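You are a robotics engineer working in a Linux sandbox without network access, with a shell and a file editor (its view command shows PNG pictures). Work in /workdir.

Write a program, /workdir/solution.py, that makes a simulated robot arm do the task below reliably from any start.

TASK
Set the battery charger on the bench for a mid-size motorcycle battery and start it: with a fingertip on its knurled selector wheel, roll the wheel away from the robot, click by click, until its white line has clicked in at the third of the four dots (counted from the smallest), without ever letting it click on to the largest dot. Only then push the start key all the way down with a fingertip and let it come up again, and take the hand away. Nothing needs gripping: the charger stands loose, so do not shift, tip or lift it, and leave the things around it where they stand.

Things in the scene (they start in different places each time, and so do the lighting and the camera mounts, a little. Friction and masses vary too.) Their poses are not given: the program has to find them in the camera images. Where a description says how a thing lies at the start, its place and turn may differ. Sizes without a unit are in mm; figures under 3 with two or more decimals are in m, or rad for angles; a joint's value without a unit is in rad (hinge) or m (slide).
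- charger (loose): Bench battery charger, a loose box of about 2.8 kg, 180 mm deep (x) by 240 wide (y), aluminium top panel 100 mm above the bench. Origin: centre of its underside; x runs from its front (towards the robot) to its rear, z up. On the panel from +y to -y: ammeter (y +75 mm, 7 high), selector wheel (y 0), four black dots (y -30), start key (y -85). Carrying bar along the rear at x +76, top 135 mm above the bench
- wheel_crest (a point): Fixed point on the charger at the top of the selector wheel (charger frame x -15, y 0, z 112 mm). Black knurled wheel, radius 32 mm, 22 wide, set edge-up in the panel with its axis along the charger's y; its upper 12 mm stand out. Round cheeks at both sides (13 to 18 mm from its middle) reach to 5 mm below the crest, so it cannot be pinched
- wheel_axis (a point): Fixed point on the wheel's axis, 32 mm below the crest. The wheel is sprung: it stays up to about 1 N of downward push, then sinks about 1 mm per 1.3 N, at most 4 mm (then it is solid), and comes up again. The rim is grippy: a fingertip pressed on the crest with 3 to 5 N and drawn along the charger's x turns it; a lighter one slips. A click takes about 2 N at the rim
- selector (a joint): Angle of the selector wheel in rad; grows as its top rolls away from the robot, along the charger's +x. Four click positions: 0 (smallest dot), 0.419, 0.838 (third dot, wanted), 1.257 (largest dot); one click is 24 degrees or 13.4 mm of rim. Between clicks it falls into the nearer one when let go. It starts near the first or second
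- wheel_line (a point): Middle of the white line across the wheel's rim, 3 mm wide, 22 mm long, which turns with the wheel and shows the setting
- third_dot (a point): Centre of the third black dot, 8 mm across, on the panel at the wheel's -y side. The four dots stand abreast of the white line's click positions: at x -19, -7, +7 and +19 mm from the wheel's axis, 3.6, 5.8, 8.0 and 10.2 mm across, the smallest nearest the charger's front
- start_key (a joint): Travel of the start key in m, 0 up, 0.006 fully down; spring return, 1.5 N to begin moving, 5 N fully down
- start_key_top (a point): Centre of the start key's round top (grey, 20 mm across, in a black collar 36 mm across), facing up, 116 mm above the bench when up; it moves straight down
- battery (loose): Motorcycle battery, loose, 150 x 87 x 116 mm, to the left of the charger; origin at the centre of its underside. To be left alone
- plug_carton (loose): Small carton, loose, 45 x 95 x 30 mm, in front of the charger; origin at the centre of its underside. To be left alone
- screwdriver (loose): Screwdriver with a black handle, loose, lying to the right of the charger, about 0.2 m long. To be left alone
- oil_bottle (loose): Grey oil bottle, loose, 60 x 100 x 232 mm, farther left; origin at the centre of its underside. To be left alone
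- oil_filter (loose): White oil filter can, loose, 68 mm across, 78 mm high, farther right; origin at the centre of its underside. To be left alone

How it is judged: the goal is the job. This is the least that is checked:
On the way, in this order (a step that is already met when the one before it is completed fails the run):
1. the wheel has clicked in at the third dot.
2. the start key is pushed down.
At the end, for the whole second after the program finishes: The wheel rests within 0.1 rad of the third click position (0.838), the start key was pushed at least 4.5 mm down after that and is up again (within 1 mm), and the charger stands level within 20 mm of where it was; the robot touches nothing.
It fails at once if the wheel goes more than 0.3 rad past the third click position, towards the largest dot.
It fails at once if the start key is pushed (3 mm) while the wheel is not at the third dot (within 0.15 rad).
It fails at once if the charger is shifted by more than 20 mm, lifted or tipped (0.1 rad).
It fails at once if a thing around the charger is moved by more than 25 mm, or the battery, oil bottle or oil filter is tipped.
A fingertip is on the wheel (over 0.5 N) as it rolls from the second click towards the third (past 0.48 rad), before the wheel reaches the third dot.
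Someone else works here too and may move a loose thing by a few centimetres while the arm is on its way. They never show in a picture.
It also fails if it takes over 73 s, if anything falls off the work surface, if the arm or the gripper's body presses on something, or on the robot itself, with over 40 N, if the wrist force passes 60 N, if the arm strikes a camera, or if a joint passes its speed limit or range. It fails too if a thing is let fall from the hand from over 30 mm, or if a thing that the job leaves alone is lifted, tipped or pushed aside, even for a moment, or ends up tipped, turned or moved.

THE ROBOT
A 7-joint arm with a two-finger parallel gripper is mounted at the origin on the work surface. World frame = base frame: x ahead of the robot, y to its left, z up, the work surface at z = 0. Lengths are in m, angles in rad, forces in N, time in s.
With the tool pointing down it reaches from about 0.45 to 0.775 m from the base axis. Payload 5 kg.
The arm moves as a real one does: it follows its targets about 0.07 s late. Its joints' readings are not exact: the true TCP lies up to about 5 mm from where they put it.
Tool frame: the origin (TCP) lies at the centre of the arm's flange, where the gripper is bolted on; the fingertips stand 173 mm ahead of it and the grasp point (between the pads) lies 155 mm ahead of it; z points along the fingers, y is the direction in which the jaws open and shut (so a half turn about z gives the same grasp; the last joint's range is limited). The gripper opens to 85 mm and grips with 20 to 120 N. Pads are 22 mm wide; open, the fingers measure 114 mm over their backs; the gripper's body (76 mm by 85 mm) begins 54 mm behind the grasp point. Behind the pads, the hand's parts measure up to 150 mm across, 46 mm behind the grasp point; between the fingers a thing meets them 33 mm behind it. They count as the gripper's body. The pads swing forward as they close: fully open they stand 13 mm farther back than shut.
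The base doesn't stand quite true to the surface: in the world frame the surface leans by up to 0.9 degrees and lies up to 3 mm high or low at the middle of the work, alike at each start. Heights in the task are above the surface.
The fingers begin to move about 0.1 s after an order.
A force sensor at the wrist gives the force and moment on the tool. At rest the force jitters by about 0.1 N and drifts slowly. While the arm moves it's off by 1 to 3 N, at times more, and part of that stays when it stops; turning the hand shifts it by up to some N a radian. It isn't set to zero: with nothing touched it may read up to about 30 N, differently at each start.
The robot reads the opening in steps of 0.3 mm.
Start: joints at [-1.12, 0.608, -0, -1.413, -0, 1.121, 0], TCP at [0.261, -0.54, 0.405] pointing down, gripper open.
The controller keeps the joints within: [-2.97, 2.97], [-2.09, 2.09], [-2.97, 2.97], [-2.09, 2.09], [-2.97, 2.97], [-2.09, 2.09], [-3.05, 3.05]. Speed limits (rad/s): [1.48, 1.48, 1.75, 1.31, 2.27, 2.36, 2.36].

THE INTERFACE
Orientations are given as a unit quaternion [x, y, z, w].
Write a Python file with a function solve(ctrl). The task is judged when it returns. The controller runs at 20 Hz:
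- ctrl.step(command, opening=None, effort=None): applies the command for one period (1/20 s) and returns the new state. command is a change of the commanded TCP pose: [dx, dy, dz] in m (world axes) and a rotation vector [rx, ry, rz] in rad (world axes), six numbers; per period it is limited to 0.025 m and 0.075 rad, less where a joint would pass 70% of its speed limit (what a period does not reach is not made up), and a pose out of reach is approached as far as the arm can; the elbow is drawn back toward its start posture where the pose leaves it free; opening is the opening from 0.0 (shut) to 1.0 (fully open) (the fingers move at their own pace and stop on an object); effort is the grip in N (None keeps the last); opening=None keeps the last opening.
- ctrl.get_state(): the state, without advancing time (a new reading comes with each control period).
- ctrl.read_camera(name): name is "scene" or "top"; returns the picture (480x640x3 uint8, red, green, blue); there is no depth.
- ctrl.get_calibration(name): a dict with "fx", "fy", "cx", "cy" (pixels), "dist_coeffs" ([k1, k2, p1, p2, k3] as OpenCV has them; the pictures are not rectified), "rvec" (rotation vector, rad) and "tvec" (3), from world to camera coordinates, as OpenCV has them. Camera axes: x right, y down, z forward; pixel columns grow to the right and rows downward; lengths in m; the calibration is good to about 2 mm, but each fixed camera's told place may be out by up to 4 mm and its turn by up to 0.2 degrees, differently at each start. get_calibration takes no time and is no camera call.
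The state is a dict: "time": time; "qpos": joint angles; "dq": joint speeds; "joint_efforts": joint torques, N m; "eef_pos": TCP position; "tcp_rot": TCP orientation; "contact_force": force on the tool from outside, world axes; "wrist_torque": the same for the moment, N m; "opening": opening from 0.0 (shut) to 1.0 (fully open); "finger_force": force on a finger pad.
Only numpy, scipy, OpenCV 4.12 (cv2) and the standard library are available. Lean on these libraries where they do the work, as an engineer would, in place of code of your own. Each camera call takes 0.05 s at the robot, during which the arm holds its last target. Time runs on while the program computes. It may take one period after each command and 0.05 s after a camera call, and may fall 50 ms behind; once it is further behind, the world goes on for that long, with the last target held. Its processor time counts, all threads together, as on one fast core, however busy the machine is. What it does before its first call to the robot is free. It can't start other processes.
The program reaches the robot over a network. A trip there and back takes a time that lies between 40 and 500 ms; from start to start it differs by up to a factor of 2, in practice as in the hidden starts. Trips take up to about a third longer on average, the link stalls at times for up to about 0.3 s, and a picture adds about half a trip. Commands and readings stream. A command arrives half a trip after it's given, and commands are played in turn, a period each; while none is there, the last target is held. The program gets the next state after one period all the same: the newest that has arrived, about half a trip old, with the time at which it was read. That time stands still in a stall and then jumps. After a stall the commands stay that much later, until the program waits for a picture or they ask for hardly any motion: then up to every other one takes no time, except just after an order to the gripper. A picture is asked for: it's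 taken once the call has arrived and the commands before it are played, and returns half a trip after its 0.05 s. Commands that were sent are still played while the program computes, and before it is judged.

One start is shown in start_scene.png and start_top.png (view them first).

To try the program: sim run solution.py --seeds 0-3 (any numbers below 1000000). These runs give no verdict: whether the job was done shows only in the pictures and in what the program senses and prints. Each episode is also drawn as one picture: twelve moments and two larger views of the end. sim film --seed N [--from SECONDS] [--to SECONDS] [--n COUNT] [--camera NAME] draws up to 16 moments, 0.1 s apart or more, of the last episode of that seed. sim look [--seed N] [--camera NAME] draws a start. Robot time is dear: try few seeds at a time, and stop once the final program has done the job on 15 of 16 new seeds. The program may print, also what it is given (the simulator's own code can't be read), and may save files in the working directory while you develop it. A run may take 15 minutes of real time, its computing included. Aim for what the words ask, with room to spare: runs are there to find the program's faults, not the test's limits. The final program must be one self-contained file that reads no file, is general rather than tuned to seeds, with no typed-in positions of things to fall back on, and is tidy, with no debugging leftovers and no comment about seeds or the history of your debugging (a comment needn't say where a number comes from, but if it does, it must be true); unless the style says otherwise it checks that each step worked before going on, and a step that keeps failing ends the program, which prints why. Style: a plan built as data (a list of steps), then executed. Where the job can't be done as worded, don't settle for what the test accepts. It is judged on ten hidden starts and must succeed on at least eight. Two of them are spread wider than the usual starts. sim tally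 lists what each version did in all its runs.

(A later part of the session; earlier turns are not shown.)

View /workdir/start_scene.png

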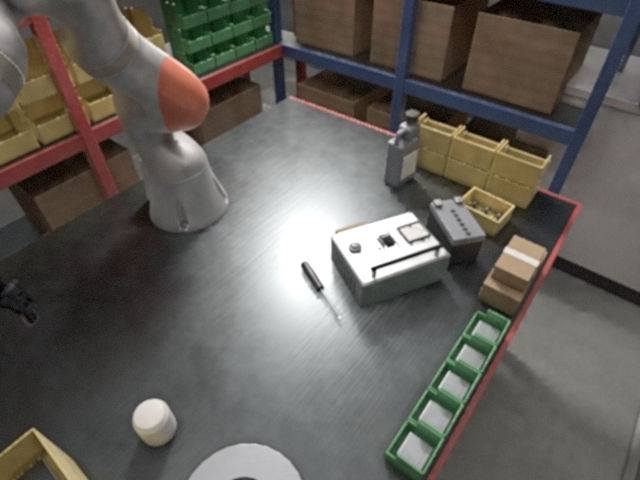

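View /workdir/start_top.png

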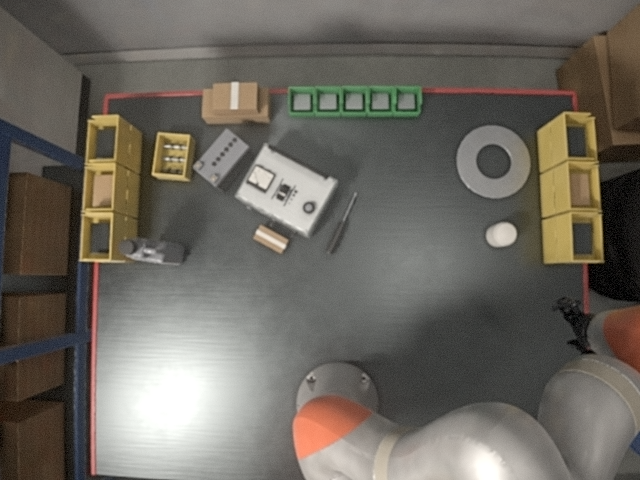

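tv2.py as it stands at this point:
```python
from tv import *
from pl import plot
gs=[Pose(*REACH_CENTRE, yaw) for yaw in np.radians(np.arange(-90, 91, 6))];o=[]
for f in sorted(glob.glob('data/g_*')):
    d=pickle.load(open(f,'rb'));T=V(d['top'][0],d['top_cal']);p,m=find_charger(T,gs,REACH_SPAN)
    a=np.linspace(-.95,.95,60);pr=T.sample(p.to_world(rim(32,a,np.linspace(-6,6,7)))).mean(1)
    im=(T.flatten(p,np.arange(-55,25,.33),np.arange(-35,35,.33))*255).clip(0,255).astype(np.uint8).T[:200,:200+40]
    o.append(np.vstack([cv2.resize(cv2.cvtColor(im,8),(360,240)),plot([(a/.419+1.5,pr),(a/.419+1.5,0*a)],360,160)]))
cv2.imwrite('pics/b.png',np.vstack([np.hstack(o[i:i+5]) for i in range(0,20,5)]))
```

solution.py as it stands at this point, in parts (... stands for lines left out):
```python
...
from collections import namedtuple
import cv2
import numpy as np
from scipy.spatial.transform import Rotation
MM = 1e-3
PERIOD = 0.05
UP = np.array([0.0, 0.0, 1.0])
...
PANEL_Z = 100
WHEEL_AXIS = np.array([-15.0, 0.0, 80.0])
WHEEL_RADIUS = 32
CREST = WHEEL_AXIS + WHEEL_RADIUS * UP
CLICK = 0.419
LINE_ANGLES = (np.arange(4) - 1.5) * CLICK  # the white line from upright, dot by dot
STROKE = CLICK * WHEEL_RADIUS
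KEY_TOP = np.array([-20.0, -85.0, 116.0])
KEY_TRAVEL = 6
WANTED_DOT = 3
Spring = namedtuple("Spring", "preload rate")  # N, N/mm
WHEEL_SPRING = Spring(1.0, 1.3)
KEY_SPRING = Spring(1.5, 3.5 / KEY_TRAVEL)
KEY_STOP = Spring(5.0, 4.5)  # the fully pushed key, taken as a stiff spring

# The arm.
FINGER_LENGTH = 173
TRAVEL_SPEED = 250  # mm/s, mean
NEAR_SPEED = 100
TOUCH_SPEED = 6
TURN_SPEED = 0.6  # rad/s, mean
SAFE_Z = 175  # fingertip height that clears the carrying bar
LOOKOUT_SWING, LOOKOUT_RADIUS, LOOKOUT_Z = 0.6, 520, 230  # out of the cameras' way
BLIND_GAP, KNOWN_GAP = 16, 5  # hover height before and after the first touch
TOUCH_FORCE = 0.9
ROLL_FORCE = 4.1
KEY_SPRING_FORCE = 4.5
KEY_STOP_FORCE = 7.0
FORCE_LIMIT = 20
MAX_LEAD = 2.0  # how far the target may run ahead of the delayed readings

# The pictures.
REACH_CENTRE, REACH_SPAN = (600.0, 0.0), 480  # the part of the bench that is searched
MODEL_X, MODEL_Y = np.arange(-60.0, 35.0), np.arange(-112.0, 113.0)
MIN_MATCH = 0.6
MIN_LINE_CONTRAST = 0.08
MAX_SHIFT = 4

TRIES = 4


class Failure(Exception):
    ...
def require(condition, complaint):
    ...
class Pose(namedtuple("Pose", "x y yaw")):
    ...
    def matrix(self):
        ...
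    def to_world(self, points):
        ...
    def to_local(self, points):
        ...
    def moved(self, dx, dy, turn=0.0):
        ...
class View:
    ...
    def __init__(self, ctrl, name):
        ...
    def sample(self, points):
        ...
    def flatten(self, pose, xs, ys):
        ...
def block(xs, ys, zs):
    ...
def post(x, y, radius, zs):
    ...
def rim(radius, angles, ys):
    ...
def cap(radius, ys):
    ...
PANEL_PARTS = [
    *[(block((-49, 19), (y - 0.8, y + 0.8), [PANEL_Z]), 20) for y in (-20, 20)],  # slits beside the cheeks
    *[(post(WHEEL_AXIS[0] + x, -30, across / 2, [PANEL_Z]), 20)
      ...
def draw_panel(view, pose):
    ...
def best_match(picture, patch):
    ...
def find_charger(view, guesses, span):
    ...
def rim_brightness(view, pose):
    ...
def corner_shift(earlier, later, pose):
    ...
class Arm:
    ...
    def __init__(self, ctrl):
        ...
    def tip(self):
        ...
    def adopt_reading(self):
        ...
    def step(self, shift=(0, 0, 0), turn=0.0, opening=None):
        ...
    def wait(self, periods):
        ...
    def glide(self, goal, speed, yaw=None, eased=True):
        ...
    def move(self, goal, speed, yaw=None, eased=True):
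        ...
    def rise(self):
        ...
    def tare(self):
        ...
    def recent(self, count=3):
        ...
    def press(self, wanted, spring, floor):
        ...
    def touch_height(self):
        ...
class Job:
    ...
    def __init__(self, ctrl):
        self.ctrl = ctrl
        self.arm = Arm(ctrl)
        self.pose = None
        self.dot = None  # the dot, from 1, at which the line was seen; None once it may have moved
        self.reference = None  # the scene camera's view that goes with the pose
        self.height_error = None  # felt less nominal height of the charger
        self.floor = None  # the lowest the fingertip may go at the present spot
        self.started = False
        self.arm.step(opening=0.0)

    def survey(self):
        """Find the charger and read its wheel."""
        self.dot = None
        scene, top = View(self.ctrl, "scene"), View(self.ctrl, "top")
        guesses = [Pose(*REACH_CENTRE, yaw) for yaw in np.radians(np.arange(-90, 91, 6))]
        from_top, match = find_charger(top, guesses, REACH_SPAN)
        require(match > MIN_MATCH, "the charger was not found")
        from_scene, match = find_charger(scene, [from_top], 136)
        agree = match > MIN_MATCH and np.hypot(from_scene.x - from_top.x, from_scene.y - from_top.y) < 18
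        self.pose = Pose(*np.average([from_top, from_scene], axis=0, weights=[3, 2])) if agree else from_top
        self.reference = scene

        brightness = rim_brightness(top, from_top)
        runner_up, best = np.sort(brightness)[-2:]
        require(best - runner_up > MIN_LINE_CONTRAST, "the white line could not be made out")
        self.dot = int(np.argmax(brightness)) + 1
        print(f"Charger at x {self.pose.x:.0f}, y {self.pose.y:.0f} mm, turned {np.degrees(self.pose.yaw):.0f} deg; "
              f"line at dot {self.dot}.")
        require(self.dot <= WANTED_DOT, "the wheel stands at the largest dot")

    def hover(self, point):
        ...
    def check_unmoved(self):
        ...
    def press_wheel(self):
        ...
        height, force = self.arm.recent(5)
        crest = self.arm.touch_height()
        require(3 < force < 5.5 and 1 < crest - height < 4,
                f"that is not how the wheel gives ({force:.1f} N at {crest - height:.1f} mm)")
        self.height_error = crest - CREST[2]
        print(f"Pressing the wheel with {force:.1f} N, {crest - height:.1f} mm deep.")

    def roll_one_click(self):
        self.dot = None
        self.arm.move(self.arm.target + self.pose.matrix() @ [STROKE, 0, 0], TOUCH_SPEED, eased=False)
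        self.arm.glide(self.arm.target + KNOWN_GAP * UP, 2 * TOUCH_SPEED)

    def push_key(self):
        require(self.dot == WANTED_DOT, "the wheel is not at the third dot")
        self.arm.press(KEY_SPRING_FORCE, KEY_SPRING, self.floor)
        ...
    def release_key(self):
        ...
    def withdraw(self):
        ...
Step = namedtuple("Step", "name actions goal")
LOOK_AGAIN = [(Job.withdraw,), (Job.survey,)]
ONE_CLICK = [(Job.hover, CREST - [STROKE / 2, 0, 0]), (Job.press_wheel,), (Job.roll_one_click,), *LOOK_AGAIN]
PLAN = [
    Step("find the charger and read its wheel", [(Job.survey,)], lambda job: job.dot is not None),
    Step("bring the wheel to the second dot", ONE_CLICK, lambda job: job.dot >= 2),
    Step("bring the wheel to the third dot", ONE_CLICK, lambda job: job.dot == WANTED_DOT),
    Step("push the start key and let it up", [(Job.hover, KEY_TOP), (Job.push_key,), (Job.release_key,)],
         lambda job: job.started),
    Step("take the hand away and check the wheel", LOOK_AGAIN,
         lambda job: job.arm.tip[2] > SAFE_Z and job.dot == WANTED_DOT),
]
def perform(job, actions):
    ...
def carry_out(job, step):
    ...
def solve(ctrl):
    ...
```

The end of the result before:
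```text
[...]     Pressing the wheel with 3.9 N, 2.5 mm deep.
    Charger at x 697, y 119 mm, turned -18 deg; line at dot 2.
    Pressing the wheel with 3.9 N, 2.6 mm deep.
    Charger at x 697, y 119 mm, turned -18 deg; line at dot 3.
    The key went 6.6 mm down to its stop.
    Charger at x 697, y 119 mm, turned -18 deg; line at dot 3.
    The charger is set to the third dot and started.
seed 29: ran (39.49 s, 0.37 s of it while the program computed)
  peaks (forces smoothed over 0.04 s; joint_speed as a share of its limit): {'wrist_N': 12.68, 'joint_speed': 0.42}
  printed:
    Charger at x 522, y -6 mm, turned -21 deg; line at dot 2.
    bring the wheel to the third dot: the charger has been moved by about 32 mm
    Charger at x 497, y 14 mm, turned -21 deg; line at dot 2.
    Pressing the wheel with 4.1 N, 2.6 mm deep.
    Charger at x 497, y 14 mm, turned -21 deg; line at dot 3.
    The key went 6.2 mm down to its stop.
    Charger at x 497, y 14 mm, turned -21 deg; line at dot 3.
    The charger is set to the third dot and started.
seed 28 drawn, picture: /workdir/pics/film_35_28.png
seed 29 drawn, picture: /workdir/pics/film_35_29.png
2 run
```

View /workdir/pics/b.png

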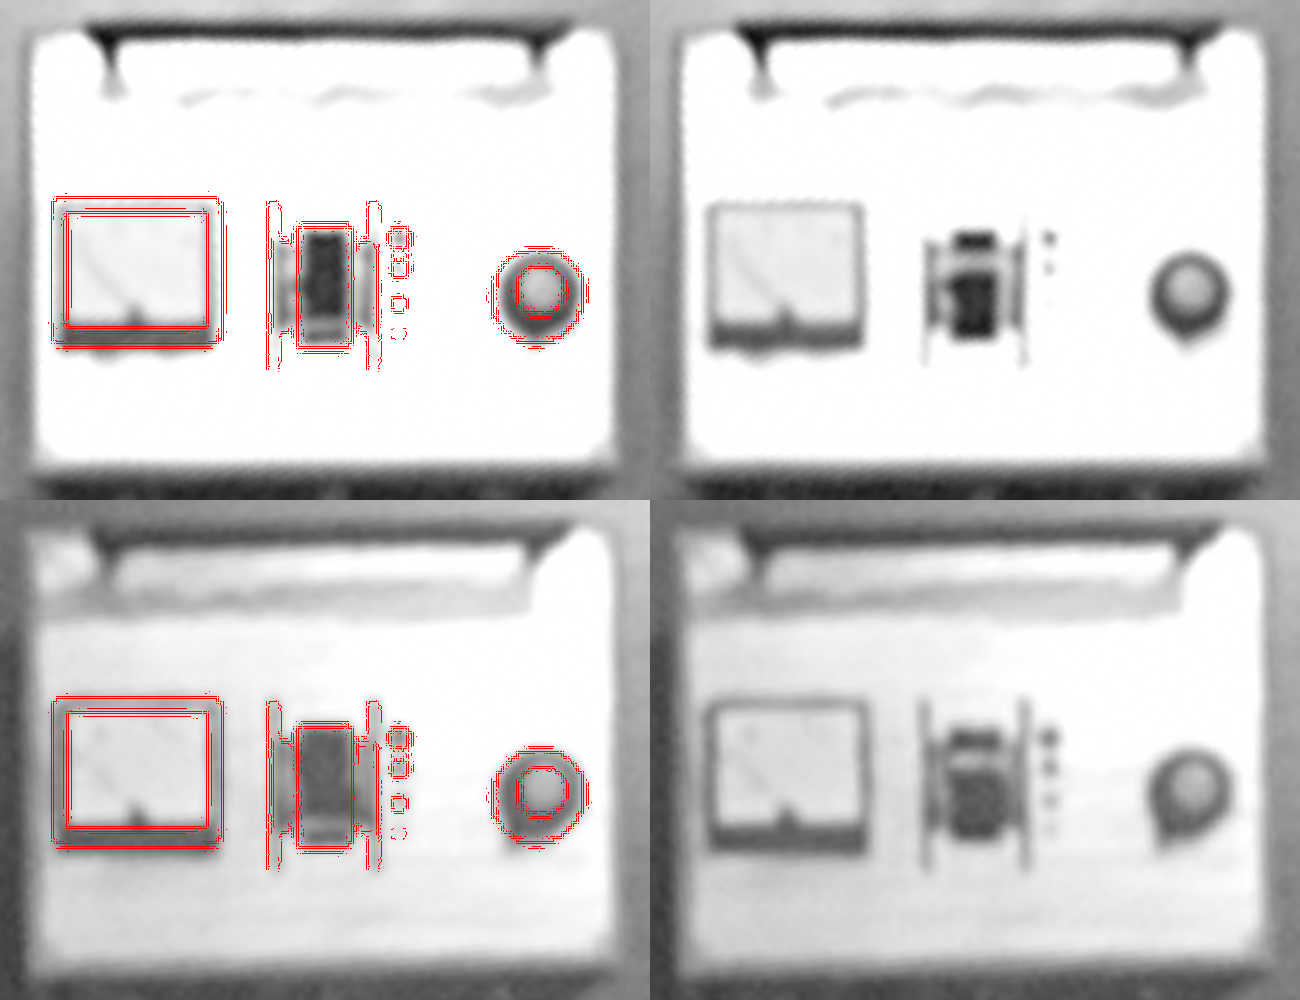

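```bash
cd /workdir; python - <<'E'
s=open('solution.py').read()
def rep(a,b):
    global s
    assert s.count(a)==1,a
    s=s.replace(a,b)
rep('''        runner_up, best = np.sort(brightness)[-2:]
        require(best - runner_up > MIN_LINE_CONTRAST, "the white line could not be made out")
''','''        if self.rolled:
            runner_up, best = np.sort(brightness)[-2:]
            require(best - runner_up > MIN_LINE_CONTRAST, "the white line could not be made out")
        else:
            brightness = brightness[:2]  # it starts at one of these, and a stroke is safe from either
''')
rep('''        self.started = False
''','''        self.rolled = False
        self.started = False
''')
rep('''    def roll_one_click(self):
        self.dot = None
''','''    def roll_one_click(self):
        self.dot, self.rolled = None, True
''')
rep('TRAVEL_SPEED = 250','TRAVEL_SPEED = 300')
rep('MIN_MATCH = 0.6','MIN_MATCH = 0.55')
open('solution.py','w').write(s)
E
sim run solution.py --seeds 100-107 | grep -v drawn
```

```text
seed 100: ran (44.33 s, 0.36 s of it while the program computed)
  peaks (forces smoothed over 0.04 s; joint_speed as a share of its limit): {'wrist_N': 10.7, 'joint_speed': 0.51}
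  printed:
    Charger at x 505, y -27 mm, turned 17 deg; line at dot 1.
    Pressing the wheel with 4.1 N, 2.6 mm deep.
    Charger at x 505, y -27 mm, turned 17 deg; line at dot 2.
    Pressing the wheel with 4.1 N, 2.5 mm deep.
    Charger at x 505, y -27 mm, turned 17 deg; line at dot 3.
    The key went 6.4 mm down to its stop.
    Charger at x 505, y -27 mm, turned 17 deg; line at dot 3.
    The charger is set to the third dot and started.
seed 101: ran (32.24 s, 0.24 s of it while the program computed)
  peaks (forces smoothed over 0.04 s; joint_speed as a share of its limit): {'wrist_N': 8.09, 'joint_speed': 0.49}
  printed:
    Charger at x 691, y 26 mm, turned 4 deg; line at dot 2.
    Pressing the wheel with 4.1 N, 3.1 mm deep.
    Charger at x 690, y 25 mm, turned 4 deg; line at dot 3.
    The key went 6.2 mm down to its stop.
    Charger at x 690, y 25 mm, turned 4 deg; line at dot 3.
    The charger is set to the third dot and started.
seed 102: ran (26.7 s, 0.28 s of it while the program computed)
  peaks (forces smoothed over 0.04 s; joint_speed as a share of its limit): {'wrist_N': 16.66, 'joint_speed': 0.47}
  printed:
    Charger at x 452, y -14 mm, turned -10 deg; line at dot 2.
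    Pressing the wheel with 4.3 N, 2.7 mm deep.
    Charger at x 452, y -14 mm, turned -10 deg; line at dot 3.
    The key went 6.3 mm down to its stop.
    Charger at x 451, y -14 mm, turned -10 deg; line at dot 3.
    The charger is set to the third dot and started.
seed 103: ran (43.55 s, 0.29 s of it while the program computed)
  peaks (forces smoothed over 0.04 s; joint_speed as a share of its limit): {'wrist_N': 9.24, 'joint_speed': 0.44}
  printed:
    Charger at x 606, y 176 mm, turned 40 deg; line at dot 1.
    Pressing the wheel with 4.1 N, 3.0 mm deep.
    Charger at x 606, y 176 mm, turned 40 deg; line at dot 2.
    Pressing the wheel with 4.1 N, 2.8 mm deep.
    Charger at x 606, y 176 mm, turned 40 deg; line at dot 3.
    The key went 6.2 mm down to its stop.
    Charger at x 606, y 176 mm, turned 40 deg; line at dot 3.
    The charger is set to the third dot and started.
seed 104: ran (28.58 s, 0.25 s of it while the program computed)
  peaks (forces smoothed over 0.04 s; joint_speed as a share of its limit): {'wrist_N': 9.58, 'joint_speed': 0.42}
  printed:
    Charger at x 641, y 23 mm, turned -4 deg; line at dot 2.
    Pressing the wheel with 4.1 N, 2.6 mm deep.
    Charger at x 640, y 23 mm, turned -5 deg; line at dot 3.
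    The key went 6.2 mm down to its stop.
    Charger at x 640, y 23 mm, turned -5 deg; line at dot 3.
    The charger is set to the third dot and started.
seed 105: ran (41.53 s, 0.33 s of it while the program computed)
  peaks (forces smoothed over 0.04 s; joint_speed as a share of its limit): {'wrist_N': 12.31, 'joint_speed': 0.49}
  printed:
    Charger at x 535, y -95 mm, turned 21 deg; line at dot 1.
    Pressing the wheel with 4.0 N, 2.7 mm deep.
    Charger at x 535, y -95 mm, turned 21 deg; line at dot 2.
    Pressing the wheel with 4.2 N, 2.7 mm deep.
    Charger at x 535, y -95 mm, turned 20 deg; line at dot 3.
    The key went 6.4 mm down to its stop.
    Charger at x 535, y -95 mm, turned 21 deg; line at dot 3.
    The charger is set to the third dot and started.
seed 106: ran (42.53 s, 0.33 s of it while the program computed)
  peaks (forces smoothed over 0.04 s; joint_speed as a share of its limit): {'wrist_N': 13.51, 'joint_speed': 0.5}
  printed:
    Charger at x 535, y 5 mm, turned -2 deg; line at dot 1.
    Pressing the wheel with 4.1 N, 2.8 mm deep.
    Charger at x 535, y 4 mm, turned -2 deg; line at dot 2.
    Pressing the wheel with 4.1 N, 3.1 mm deep.
    Charger at x 535, y 4 mm, turned -2 deg; line at dot 3.
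    The key went 6.3 mm down to its stop.
    Charger at x 535, y 4 mm, turned -2 deg; line at dot 3.
    The charger is set to the third dot and started.
seed 107: ran (40.98 s, 0.33 s of it while the program computed)
  peaks (forces smoothed over 0.04 s; joint_speed as a share of its limit): {'wrist_N': 13.41, 'joint_speed': 0.5}
  printed:
    Charger at x 539, y -97 mm, turned -15 deg; line at dot 1.
    Pressing the wheel with 4.1 N, 2.7 mm deep.
    Charger at x 539, y -96 mm, turned -15 deg; line at dot 2.
    Pressing the wheel with 4.1 N, 2.4 mm deep.
    Charger at x 539, y -96 mm, turned -15 deg; line at dot 3.
    The key went 6.2 mm down to its stop.
    Charger at x 539, y -96 mm, turned -15 deg; line at dot 3.
    The charger is set to the third dot and started.
8 run
```

```bash
cd /workdir; sim run solution.py --seeds 108-115 | grep -v -e Pressing -e printed; sim tally; ls -t pics | head -20
```

```text
seed 108: ran (31.85 s, 0.24 s of it while the program computed)
  peaks (forces smoothed over 0.04 s; joint_speed as a share of its limit): {'wrist_N': 15.68, 'joint_speed': 0.5}
    Charger at x 528, y -31 mm, turned -25 deg; line at dot 2.
    Charger at x 528, y -31 mm, turned -25 deg; line at dot 3.
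    The key went 6.1 mm down to its stop.
    Charger at x 528, y -31 mm, turned -25 deg; line at dot 3.
    The charger is set to the third dot and started.
seed 109: ran (40.99 s, 0.33 s of it while the program computed)
  peaks (forces smoothed over 0.04 s; joint_speed as a share of its limit): {'wrist_N': 14.6, 'joint_speed': 0.51}
    Charger at x 495, y 206 mm, turned -29 deg; line at dot 1.
    Charger at x 495, y 207 mm, turned -29 deg; line at dot 2.
    Charger at x 495, y 207 mm, turned -29 deg; line at dot 3.
    The key went 6.3 mm down to its stop.
    Charger at x 495, y 207 mm, turned -29 deg; line at dot 3.
    The charger is set to the third dot and started.
seed 110: ran (40.27 s, 0.34 s of it while the program computed)
  peaks (forces smoothed over 0.04 s; joint_speed as a share of its limit): {'wrist_N': 8.92, 'joint_speed': 0.5}
    Charger at x 682, y -45 mm, turned 5 deg; line at dot 1.
    Charger at x 682, y -45 mm, turned 5 deg; line at dot 2.
    Charger at x 682, y -45 mm, turned 5 deg; line at dot 3.
    The key went 6.4 mm down to its stop.
    Charger at x 682, y -45 mm, turned 5 deg; line at dot 3.
    The charger is set to the third dot and started.
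seed 111: ran (47.87 s, 0.33 s of it while the program computed)
  peaks (forces smoothed over 0.04 s; joint_speed as a share of its limit): {'wrist_N': 10.01, 'joint_speed': 0.46}
    Charger at x 584, y -44 mm, turned 20 deg; line at dot 1.
    Charger at x 584, y -44 mm, turned 20 deg; line at dot 2.
    Charger at x 584, y -44 mm, turned 20 deg; line at dot 3.
    The key went 6.3 mm down to its stop.
    Charger at x 584, y -44 mm, turned 20 deg; line at dot 3.
    The charger is set to the third dot and started.
seed 112: ran (31.47 s, 0.21 s of it while the program computed)
  peaks (forces smoothed over 0.04 s; joint_speed as a share of its limit): {'wrist_N': 11.21, 'joint_speed': 0.44}
    Charger at x 614, y 137 mm, turned -2 deg; line at dot 2.
    Charger at x 615, y 137 mm, turned -2 deg; line at dot 3.
    The key went 6.2 mm down to its stop.
    Charger at x 615, y 138 mm, turned -2 deg; line at dot 3.
    The charger is set to the third dot and started.
seed 113: ran (27.5 s, 0.24 s of it while the program computed)
  peaks (forces smoothed over 0.04 s; joint_speed as a share of its limit): {'wrist_N': 9.37, 'joint_speed': 0.43}
    Charger at x 627, y 49 mm, turned 9 deg; line at dot 2.
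    Charger at x 627, y 49 mm, turned 9 deg; line at dot 3.
    The key went 6.3 mm down to its stop.
    Charger at x 627, y 49 mm, turned 9 deg; line at dot 3.
    The charger is set to the third dot and started.
seed 114: ran (26.4 s, 0.23 s of it while the program computed)
  peaks (forces smoothed over 0.04 s; joint_speed as a share of its limit): {'wrist_N': 10.55, 'joint_speed': 0.46}
    Charger at x 598, y -166 mm, turned -33 deg; line at dot 2.
    Charger at x 598, y -166 mm, turned -33 deg; line at dot 3.
    The key went 6.3 mm down to its stop.
    Charger at x 598, y -166 mm, turned -33 deg; line at dot 3.
    The charger is set to the third dot and started.
seed 115: ran (43.39 s, 0.29 s of it while the program computed)
  peaks (forces smoothed over 0.04 s; joint_speed as a share of its limit): {'wrist_N': 10.8, 'joint_speed': 0.5}
    Charger at x 540, y -4 mm, turned 20 deg; line at dot 1.
    Charger at x 539, y -4 mm, turned 20 deg; line at dot 2.
    Charger at x 539, y -4 mm, turned 20 deg; line at dot 3.
    The key went 6.1 mm down to its stop.
    Charger at x 539, y -4 mm, turned 20 deg; line at dot 3.
    The charger is set to the third dot and started.
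seed 108 drawn, picture: /workdir/pics/film_51_108.png
seed 109 drawn, picture: /workdir/pics/film_51_109.png
seed 110 drawn, picture: /workdir/pics/film_51_110.png
seed 111 drawn, picture: /workdir/pics/film_51_111.png
seed 112 drawn, picture: /workdir/pics/film_51_112.png
seed 113 drawn, picture: /workdir/pics/film_51_113.png
seed 114 drawn, picture: /workdir/pics/film_51_114.png
seed 115 drawn, picture: /workdir/pics/film_51_115.png
8 run
version 1, grab.py: 4 runs, on seeds 0-3; peak wrist force 0 N, highest fall 0 mm, largest shift of a thing to be left alone 0 mm
version 2, grab.py: 16 runs, on seeds 4-19; peak wrist force 0 N, highest fall 0 mm, largest shift of a thing to be left alone 0 mm
version 3, t.py: 2 runs, on seeds 0-1; peak wrist force 7 N, highest fall 0 mm, largest shift of a thing to be left alone 0 mm
version 4, t.py: 3 runs, on seeds 0-2; peak wrist force 14 N, highest fall 0 mm, largest shift of a thing to be left alone 0 mm
version 5, t.py: 8 runs, on seeds 20-27; peak wrist force 16 N, highest fall 0 mm, largest shift of a thing to be left alone 0 mm
version 6, t.py: 2 runs, on seeds 28-29; peak wrist force 13 N, highest fall 0 mm, largest shift of a thing to be left alone 0 mm
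version 7, solution.py as it stands: 16 runs, on seeds 100-115; peak wrist force 17 N, highest fall 0 mm, largest shift of a thing to be left alone 0 mm
film_51_115.png
film_51_114.png
film_51_113.png
film_51_112.png
film_51_111.png
film_51_110.png
film_51_109.png
film_51_108.png
film_43_107.png
film_43_106.png
film_43_105.png
film_43_104.png
film_43_103.png
film_43_102.png
film_43_101.png
film_43_100.png
film_35_29.png
film_35_28.png
b.png
film_33_27.png
```

View /workdir/pics/film_51_109.png

```bash
cd /workdir; sed -n '205,460p' solution.py; python - <<'E'
import cv2,glob,numpy as np
o=[]
for f in sorted(glob.glob('pics/film_43_1*')+glob.glob('pics/film_51_1*')):
    o.append(cv2.resize(cv2.imread(f)[675+95:675+255,180:420],None,fx=2,fy=2,interpolation=cv2.INTER_CUBIC))
cv2.imwrite('pics/b.png',np.vstack([np.hstack(o[i:i+4]) for i in range(0,16,4)]))
E
```

View /workdir/pics/b.png

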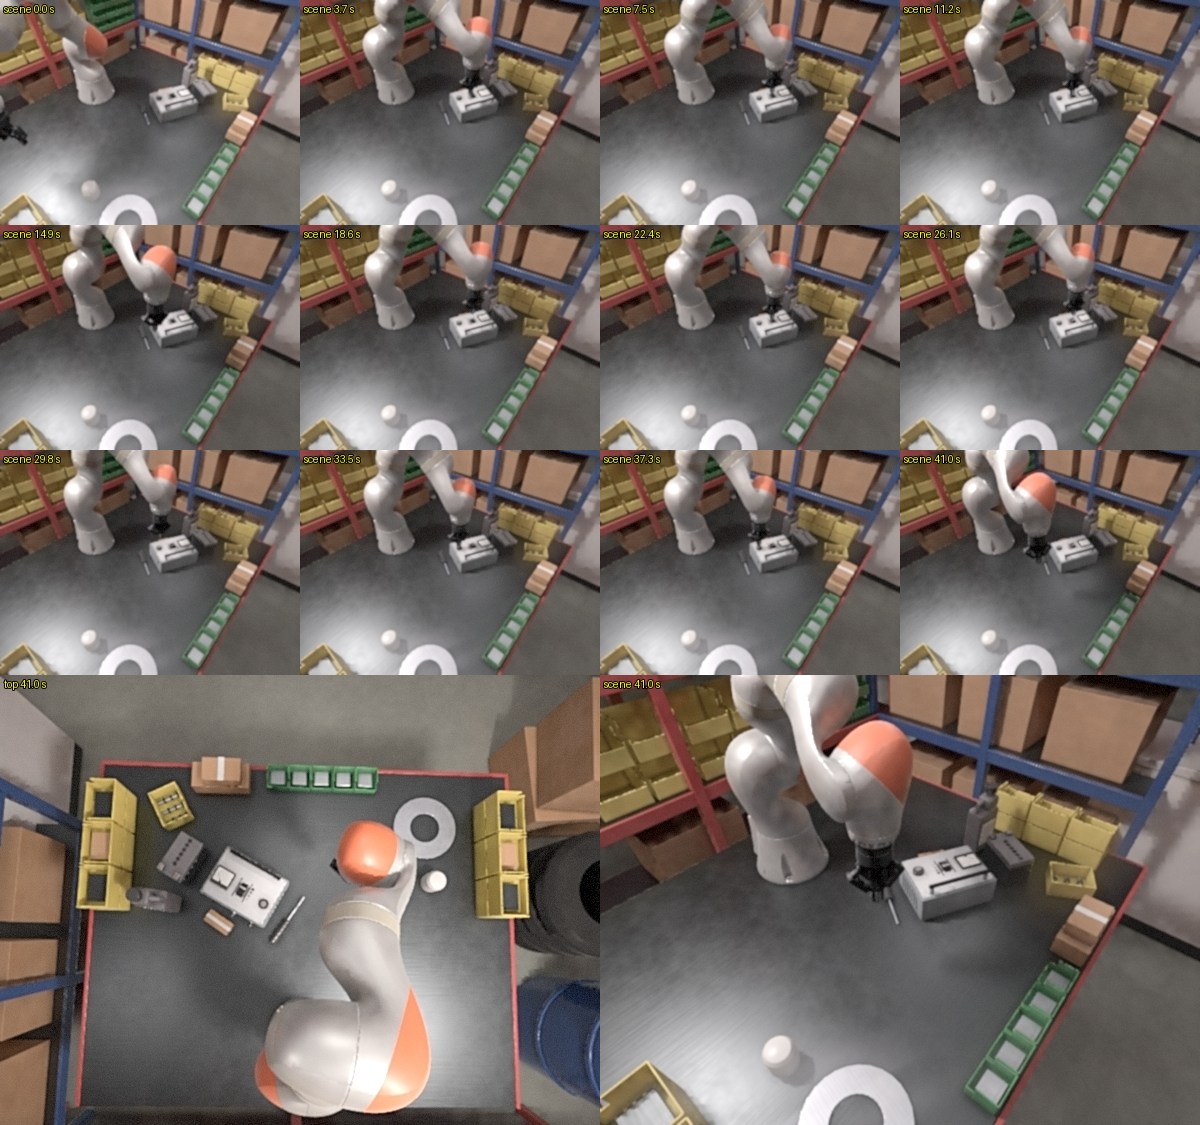

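```text
    step, margin = 2, 60
    xs, ys = np.arange(30, 110, step), np.arange(-135, -55, step)
    wide_xs, wide_ys = (np.arange(v[0] - margin, v[-1] + margin + 1, step) for v in (xs, ys))
    _, row, column = best_match(later.flatten(pose, wide_xs, wide_ys), earlier.flatten(pose, xs, ys))
    return np.hypot(wide_xs[row] - xs[0], wide_ys[column] - ys[0])


# ---------------------------------------------------------------- moving

class Arm:
    """Moves the fingertip with the tool pointing down; target and yaw are what has been commanded."""

    def __init__(self, ctrl):
        self.ctrl = ctrl
        self.state = ctrl.get_state()
        self.zero = 0.0
        self.trace = []  # (height, upward force) of each reading since the last tare
        self.adopt_reading()

    @property
    def tip(self):
        return np.asarray(self.state["eef_pos"]) / MM - FINGER_LENGTH * UP

    def adopt_reading(self):
        x_axis = Rotation.from_quat(self.state["tcp_rot"]).apply([1, 0, 0])
        self.target, self.yaw = self.tip, np.arctan2(x_axis[1], x_axis[0])

    def step(self, shift=(0, 0, 0), turn=0.0, opening=None):
        self.state = self.ctrl.step(np.r_[np.multiply(shift, MM), 0, 0, turn], opening=opening)
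        self.target, self.yaw = self.target + shift, self.yaw + turn
        self.trace.append((self.tip[2], self.state["contact_force"][2] - self.zero))

    def wait(self, periods):
        for _ in range(periods):
            self.step()

    def glide(self, goal, speed, yaw=None, eased=True):
        """Send a move without waiting for it. It curves round the base, and so stays within reach."""
        turn = 0.0 if yaw is None else yaw - self.yaw
        start, end = (np.array([np.hypot(x, y), np.arctan2(y, x), z]) for x, y, z in (self.target, goal))
        length = np.linalg.norm((end - start) * [1, max(start[0], end[0]), 1])
        duration = max(length / speed, abs(turn) / TURN_SPEED, 0.4)
        progress = np.linspace(0, 1, int(np.ceil(duration / PERIOD)) + 1)
        if eased:
            progress = progress ** 2 * (3 - 2 * progress)
        for done, part in zip(progress[1:], np.diff(progress)):
            radius, bearing, z = start + done * (end - start)
            self.step([radius * np.cos(bearing), radius * np.sin(bearing), z] - self.target, part * turn)

    def move(self, goal, speed, yaw=None, eased=True):
        """Glide and wait until the readings show the goal; what the controller cut short is made up once."""
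        for _ in range(2):
            self.glide(goal, speed, yaw, eased)
            for _ in range(30):
                self.step()
                if np.linalg.norm(self.tip - goal) < 0.5:
                    return
            self.adopt_reading()
        raise Failure(f"the arm stopped {np.linalg.norm(self.tip - goal):.1f} mm short of its goal")

    def rise(self):
        """Send the fingertip straight up to the safe height, if it is below."""
        if self.target[2] < SAFE_Z - 1:
            self.glide([*self.target[:2], SAFE_Z], NEAR_SPEED)

    def tare(self):
        self.zero = 0.0
        self.wait(6)
        self.zero = self.recent(6)[1]
        self.trace = []

    def recent(self, count=3):
        """Median height and force of the latest readings."""
        return np.median(self.trace[-count:], axis=0)

    def press(self, wanted, spring, floor):
        """Lower the fingertip on to a spring until it pushes back with the wanted force.

        The depth still to go is counted from the height at which the force was
        read, so the link's delay slows the approach but adds no overshoot.
        """
        self.wait(3)
        for _ in range(int(12 / PERIOD)):
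            height, force = self.recent()
            require(force < FORCE_LIMIT, f"the fingertip met something hard ({force:.0f} N)")
            if force > wanted - 0.3:
                return
            require(height > floor, "the fingertip did not meet what it was sent to")
            to_go = min((wanted - max(force, spring.preload)) / spring.rate, MAX_LEAD)
            self.step(-UP * np.clip(self.target[2] - (height - to_go), 0, TOUCH_SPEED * PERIOD))
        raise Failure(f"the push did not build up to {wanted} N")

    def touch_height(self):
        """The height at which the present contact began."""
        free = [height for height, force in self.trace if force < TOUCH_FORCE]
        require(free, "the fingertip was touching from the outset")
        return free[-1]


# ---------------------------------------------------------------- the job

class Job:
    """What is known so far, and the actions that the plan is made of."""

    def __init__(self, ctrl):
        self.ctrl = ctrl
        self.arm = Arm(ctrl)
        self.pose = None
        self.dot = None  # the dot, from 1, at which the line was seen; None once it may have moved
        self.reference = None  # the scene camera's view that goes with the pose
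        self.height_error = None  # felt less nominal height of the charger
        self.floor = None  # the lowest the fingertip may go at the present spot
        self.rolled = False
        self.started = False
        self.arm.step(opening=0.0)

    def survey(self):
        """Find the charger and read its wheel."""
        self.dot = None
        scene, top = View(self.ctrl, "scene"), View(self.ctrl, "top")
        guesses = [Pose(*REACH_CENTRE, yaw) for yaw in np.radians(np.arange(-90, 91, 6))]
        from_top, match = find_charger(top, guesses, REACH_SPAN)
        require(match > MIN_MATCH, "the charger was not found")
        from_scene, match = find_charger(scene, [from_top], 136)
        agree = match > MIN_MATCH and np.hypot(from_scene.x - from_top.x, from_scene.y - from_top.y) < 18
        self.pose = Pose(*np.average([from_top, from_scene], axis=0, weights=[3, 2])) if agree else from_top
        self.reference = scene

        brightness = rim_brightness(top, from_top)
        if self.rolled:
            runner_up, best = np.sort(brightness)[-2:]
            require(best - runner_up > MIN_LINE_CONTRAST, "the white line could not be made out")
        else:
            brightness = brightness[:2]  # it starts at one of these, and a stroke is safe from either
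        self.dot = int(np.argmax(brightness)) + 1
        print(f"Charger at x {self.pose.x:.0f}, y {self.pose.y:.0f} mm, turned {np.degrees(self.pose.yaw):.0f} deg; "
              f"line at dot {self.dot}.")
        require(self.dot <= WANTED_DOT, "the wheel stands at the largest dot")

    def hover(self, point):
        """Bring the fingertip just above a point of the charger, the pads' long side along its x."""
        known = self.height_error is not None
        gap = KNOWN_GAP if known else BLIND_GAP
        spot = self.pose.to_world(point) + (self.height_error if known else 0) * UP
        self.floor = spot[2] - (KEY_TRAVEL + 4)
        self.arm.move([*spot[:2], SAFE_Z], TRAVEL_SPEED, self.pose.yaw)
        require(self.arm.state["opening"] < 0.05, "the fingers did not shut")
        self.check_unmoved()
        self.arm.move(spot + gap * UP, NEAR_SPEED)
        self.check_unmoved()
        self.arm.tare()

    def check_unmoved(self):
        shift = corner_shift(self.reference, View(self.ctrl, "scene"), self.pose)
        require(shift <= MAX_SHIFT, f"the charger has been moved by about {shift:.0f} mm")

    def press_wheel(self):
        self.height_error = None
        self.arm.press(ROLL_FORCE, WHEEL_SPRING, self.floor)
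        self.arm.wait(8)
        height, force = self.arm.recent(5)
        crest = self.arm.touch_height()
        require(3 < force < 5.5 and 1 < crest - height < 4,
                f"that is not how the wheel gives ({force:.1f} N at {crest - height:.1f} mm)")
        self.height_error = crest - CREST[2]
        print(f"Pressing the wheel with {force:.1f} N, {crest - height:.1f} mm deep.")

    def roll_one_click(self):
        self.dot, self.rolled = None, True
        self.arm.move(self.arm.target + self.pose.matrix() @ [STROKE, 0, 0], TOUCH_SPEED, eased=False)
        self.arm.glide(self.arm.target + KNOWN_GAP * UP, 2 * TOUCH_SPEED)

    def push_key(self):
        require(self.dot == WANTED_DOT, "the wheel is not at the third dot")
        self.arm.press(KEY_SPRING_FORCE, KEY_SPRING, self.floor)
        self.arm.press(KEY_STOP_FORCE, KEY_STOP, self.floor)
        travel = self.arm.touch_height() - self.arm.recent()[0]
        require(travel > KEY_TRAVEL - 1, f"the key went down only {travel:.1f} mm")
        print(f"The key went {travel:.1f} mm down to its stop.")

    def release_key(self):
        """Rise slowly, and feel that the key follows the fingertip all the way up."""
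        top = self.arm.touch_height()
        self.arm.move([*self.arm.target[:2], top + 2], TOUCH_SPEED, eased=False)
        parted = next((height for height, force in reversed(self.arm.trace) if force > TOUCH_FORCE))
        require(top - parted < 1.5, f"the key stayed {top - parted:.1f} mm down")
        self.started = True

    def withdraw(self):
        """Lift the hand and swing it aside, where it hides the charger from neither camera."""
        self.arm.rise()
        if self.pose is not None:
            bearing = np.arctan2(self.pose.y, self.pose.x) - LOOKOUT_SWING
            self.arm.move([LOOKOUT_RADIUS * np.cos(bearing), LOOKOUT_RADIUS * np.sin(bearing), LOOKOUT_Z],
                          TRAVEL_SPEED)


# A step's actions, each a method of Job with its arguments, are run until its goal is met.
Step = namedtuple("Step", "name actions goal")

LOOK_AGAIN = [(Job.withdraw,), (Job.survey,)]
ONE_CLICK = [(Job.hover, CREST - [STROKE / 2, 0, 0]), (Job.press_wheel,), (Job.roll_one_click,), *LOOK_AGAIN]

PLAN = [
    Step("find the charger and read its wheel", [(Job.survey,)], lambda job: job.dot is not None),
    Step("bring the wheel to the second dot", ONE_CLICK, lambda job: job.dot >= 2),
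    Step("bring the wheel to the third dot", ONE_CLICK, lambda job: job.dot == WANTED_DOT),
    Step("push the start key and let it up", [(Job.hover, KEY_TOP), (Job.push_key,), (Job.release_key,)],
         lambda job: job.started),
    Step("take the hand away and check the wheel", LOOK_AGAIN,
         lambda job: job.arm.tip[2] > SAFE_Z and job.dot == WANTED_DOT),
]


def perform(job, actions):
    for action, *arguments in actions:
        action(job, *arguments)


def carry_out(job, step):
    """Try a step, with a fresh look at the charger after each mishap; returns whether it worked."""
    recovery = []
    for _ in range(TRIES):
        try:
            perform(job, recovery)
            if not step.goal(job):
                perform(job, step.actions)
            if step.goal(job):
                return True
            print(f"{step.name}: not reached")
            recovery = []
        except Failure as failure:
            print(f"{step.name}: {failure}")
            recovery = LOOK_AGAIN
    return False


def solve(ctrl):
    cv2.setNumThreads(1)
    job = Job(ctrl)
    for step in PLAN:
        if not carry_out(job, step):
            print(f"Giving up: could not {step.name} in {TRIES} tries.")
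            job.arm.rise()
            return
    print("The charger is set to the third dot and started.")
```

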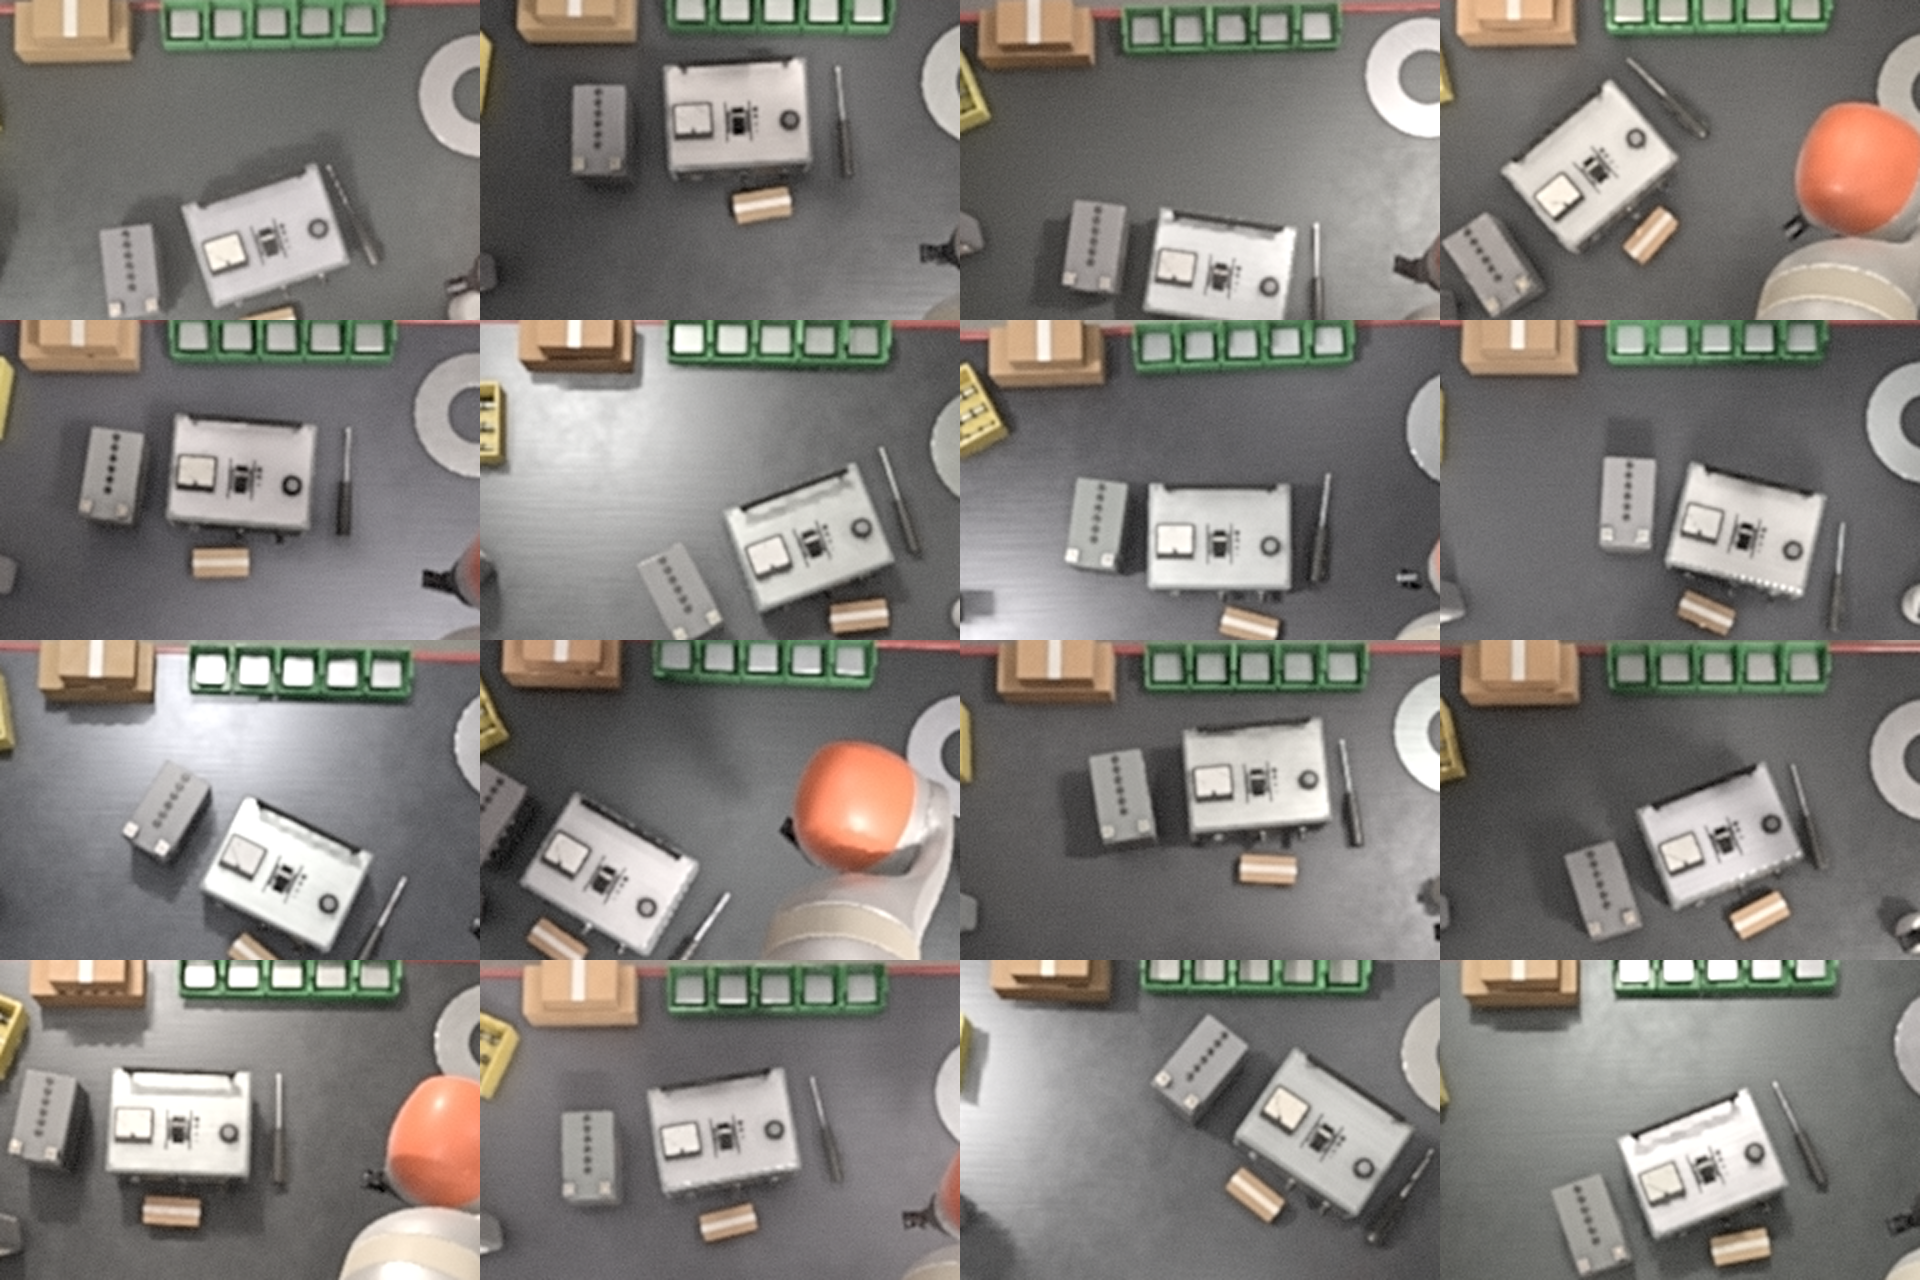

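```bash
cd /workdir; python - <<'E'
s=open('solution.py').read()
def rep(a,b):
    global s
    assert s.count(a)==1,a
    s=s.replace(a,b)
rep('''LOOKOUT_SWING, LOOKOUT_RADIUS, LOOKOUT_Z = 0.6, 520, 230  # out of the cameras' way
''','''LOOKOUT_RADIUS, LOOKOUT_Z = 520, 230  # where the fingertip waits while the cameras look
LOOKOUT_SWING = 0.6  # to the right of the charger, clear of the top camera's view
LOOKOUT_MAX_BEARING = -0.5  # clear of the scene camera's view
''')
rep("bearing = np.arctan2(self.pose.y, self.pose.x) - LOOKOUT_SWING","bearing = min(np.arctan2(self.pose.y, self.pose.x) - LOOKOUT_SWING, LOOKOUT_MAX_BEARING)")
rep("3 < force < 5.5","3 < force < 5")
open('solution.py','w').write(s)
E
for r in 200-207 208-215; do sim run solution.py --seeds $r | grep -v -e printed -e drawn | sed 's/(forces smoothed.*limit)//'; done; sim tally | tail -2
```

```text
seed 200: ran (30.04 s, 0.27 s of it while the program computed)
  peaks : {'wrist_N': 10.67, 'joint_speed': 0.42}
    Charger at x 652, y 60 mm, turned -7 deg; line at dot 2.
    Pressing the wheel with 3.9 N, 2.5 mm deep.
    Charger at x 652, y 60 mm, turned -8 deg; line at dot 3.
    The key went 6.2 mm down to its stop.
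    Charger at x 652, y 60 mm, turned -8 deg; line at dot 3.
    The charger is set to the third dot and started.
seed 201: ran (27.37 s, 0.26 s of it while the program computed)
  peaks : {'wrist_N': 14.76, 'joint_speed': 0.49}
    Charger at x 492, y -106 mm, turned -17 deg; line at dot 2.
    Pressing the wheel with 3.9 N, 2.6 mm deep.
    Charger at x 493, y -106 mm, turned -17 deg; line at dot 3.
    The key went 6.2 mm down to its stop.
    Charger at x 493, y -106 mm, turned -17 deg; line at dot 3.
    The charger is set to the third dot and started.
seed 202: ran (37.88 s, 0.34 s of it while the program computed)
  peaks : {'wrist_N': 10.62, 'joint_speed': 0.5}
    Charger at x 534, y 15 mm, turned -1 deg; line at dot 1.
    Pressing the wheel with 4.1 N, 2.8 mm deep.
    Charger at x 534, y 15 mm, turned -1 deg; line at dot 2.
    Pressing the wheel with 4.3 N, 2.6 mm deep.
    Charger at x 534, y 15 mm, turned -1 deg; line at dot 3.
    The key went 6.2 mm down to its stop.
    Charger at x 534, y 15 mm, turned -1 deg; line at dot 3.
    The charger is set to the third dot and started.
seed 203: ran (44.27 s, 0.29 s of it while the program computed)
  peaks : {'wrist_N': 12.04, 'joint_speed': 0.48}
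    Charger at x 575, y 82 mm, turned -9 deg; line at dot 1.
    Pressing the wheel with 3.9 N, 3.0 mm deep.
    Charger at x 575, y 82 mm, turned -9 deg; line at dot 2.
    Pressing the wheel with 4.1 N, 2.6 mm deep.
    Charger at x 575, y 82 mm, turned -9 deg; line at dot 3.
    The key went 6.1 mm down to its stop.
    Charger at x 575, y 82 mm, turned -9 deg; line at dot 3.
    The charger is set to the third dot and started.
seed 204: ran (32.02 s, 0.28 s of it while the program computed)
  peaks : {'wrist_N': 11.84, 'joint_speed': 0.51}
    Charger at x 517, y 32 mm, turned 42 deg; line at dot 2.
    Pressing the wheel with 3.9 N, 2.7 mm deep.
    Charger at x 516, y 32 mm, turned 42 deg; line at dot 3.
    The key went 6.2 mm down to its stop.
    Charger at x 516, y 32 mm, turned 42 deg; line at dot 3.
    The charger is set to the third dot and started.
seed 205: ran (28.17 s, 0.24 s of it while the program computed)
  peaks : {'wrist_N': 12.76, 'joint_speed': 0.5}
    Charger at x 531, y -87 mm, turned -24 deg; line at dot 2.
    Pressing the wheel with 4.3 N, 2.7 mm deep.
    Charger at x 531, y -87 mm, turned -24 deg; line at dot 3.
    The key went 6.2 mm down to its stop.
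    Charger at x 531, y -87 mm, turned -24 deg; line at dot 3.
    The charger is set to the third dot and started.
seed 206: ran (46.62 s, 0.39 s of it while the program computed)
  peaks : {'wrist_N': 11.75, 'joint_speed': 0.49}
    Charger at x 543, y -98 mm, turned -9 deg; line at dot 1.
    Pressing the wheel with 4.0 N, 2.6 mm deep.
    Charger at x 544, y -97 mm, turned -9 deg; line at dot 2.
    Pressing the wheel with 4.0 N, 2.9 mm deep.
    Charger at x 544, y -97 mm, turned -9 deg; line at dot 3.
    The key went 6.2 mm down to its stop.
    Charger at x 544, y -97 mm, turned -9 deg; line at dot 3.
    The charger is set to the third dot and started.
seed 207: ran (26.71 s, 0.32 s of it while the program computed)
  peaks : {'wrist_N': 14.7, 'joint_speed': 0.48}
    Charger at x 485, y -10 mm, turned 9 deg; line at dot 2.
    Pressing the wheel with 4.0 N, 3.3 mm deep.
    Charger at x 485, y -10 mm, turned 9 deg; line at dot 3.
    The key went 6.2 mm down to its stop.
    Charger at x 485, y -10 mm, turned 9 deg; line at dot 3.
    The charger is set to the third dot and started.
8 run
seed 208: ran (31.87 s, 0.23 s of it while the program computed)
  peaks : {'wrist_N': 10.28, 'joint_speed': 0.45}
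    Charger at x 605, y -49 mm, turned -18 deg; line at dot 2.
    Pressing the wheel with 3.9 N, 2.5 mm deep.
    Charger at x 606, y -49 mm, turned -18 deg; line at dot 3.
    The key went 6.4 mm down to its stop.
    Charger at x 606, y -49 mm, turned -18 deg; line at dot 3.
    The charger is set to the third dot and started.
seed 209: ran (45.13 s, 0.31 s of it while the program computed)
  peaks : {'wrist_N': 8.67, 'joint_speed': 0.41}
    Charger at x 672, y 130 mm, turned 5 deg; line at dot 1.
    Pressing the wheel with 3.9 N, 2.8 mm deep.
    Charger at x 672, y 130 mm, turned 5 deg; line at dot 2.
    Pressing the wheel with 4.0 N, 2.7 mm deep.
    Charger at x 672, y 130 mm, turned 5 deg; line at dot 3.
    The key went 6.2 mm down to its stop.
    Charger at x 672, y 130 mm, turned 5 deg; line at dot 3.
    The charger is set to the third dot and started.
seed 210: ran (40.86 s, 0.32 s of it while the program computed)
  peaks : {'wrist_N': 10.54, 'joint_speed': 0.46}
    Charger at x 592, y 136 mm, turned -3 deg; line at dot 1.
    Pressing the wheel with 4.1 N, 2.5 mm deep.
    Charger at x 592, y 136 mm, turned -3 deg; line at dot 2.
    Pressing the wheel with 4.1 N, 2.5 mm deep.
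    Charger at x 592, y 136 mm, turned -3 deg; line at dot 3.
    The key went 6.3 mm down to its stop.
    Charger at x 592, y 136 mm, turned -3 deg; line at dot 3.
    The charger is set to the third dot and started.
seed 211: ran (30.11 s, 0.24 s of it while the program computed)
  peaks : {'wrist_N': 10.69, 'joint_speed': 0.42}
    Charger at x 638, y -100 mm, turned -13 deg; line at dot 2.
    Pressing the wheel with 4.0 N, 2.4 mm deep.
    Charger at x 638, y -100 mm, turned -13 deg; line at dot 3.
    The key went 6.2 mm down to its stop.
    Charger at x 638, y -100 mm, turned -13 deg; line at dot 3.
    The charger is set to the third dot and started.
seed 212: ran (26.05 s, 0.2 s of it while the program computed)
  peaks : {'wrist_N': 14.3, 'joint_speed': 0.49}
    Charger at x 510, y -86 mm, turned -16 deg; line at dot 2.
    Pressing the wheel with 4.1 N, 2.7 mm deep.
    Charger at x 510, y -86 mm, turned -16 deg; line at dot 3.
    The key went 6.3 mm down to its stop.
    Charger at x 510, y -86 mm, turned -16 deg; line at dot 3.
    The charger is set to the third dot and started.
seed 213: ran (33.73 s, 0.25 s of it while the program computed)
  peaks : {'wrist_N': 9.16, 'joint_speed': 0.46}
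    Charger at x 589, y -6 mm, turned 3 deg; line at dot 2.
    Pressing the wheel with 4.0 N, 2.5 mm deep.
    Charger at x 589, y -6 mm, turned 3 deg; line at dot 3.
    The key went 6.2 mm down to its stop.
    Charger at x 589, y -6 mm, turned 3 deg; line at dot 3.
    The charger is set to the third dot and started.
seed 214: ran (28.24 s, 0.23 s of it while the program computed)
  peaks : {'wrist_N': 12.35, 'joint_speed': 0.5}
    Charger at x 491, y -7 mm, turned 34 deg; line at dot 2.
    Pressing the wheel with 4.1 N, 2.6 mm deep.
    Charger at x 491, y -7 mm, turned 34 deg; line at dot 3.
    The key went 6.1 mm down to its stop.
    Charger at x 491, y -7 mm, turned 34 deg; line at dot 3.
    The charger is set to the third dot and started.
seed 215: ran (28.62 s, 0.23 s of it while the program computed)
  peaks : {'wrist_N': 10.5, 'joint_speed': 0.51}
    Charger at x 519, y -34 mm, turned 22 deg; line at dot 2.
    Pressing the wheel with 4.1 N, 2.7 mm deep.
    Charger at x 519, y -34 mm, turned 22 deg; line at dot 3.
    The key went 6.3 mm down to its stop.
    Charger at x 519, y -34 mm, turned 22 deg; line at dot 3.
    The charger is set to the third dot and started.
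8 run
version 7, solution.py: 16 runs, on seeds 100-115; peak wrist force 17 N, highest fall 0 mm, largest shift of a thing to be left alone 0 mm
version 8, solution.py as it stands: 16 runs, on seeds 200-215; peak wrist force 15 N, highest fall 0 mm, largest shift of a thing to be left alone 0 mm
```

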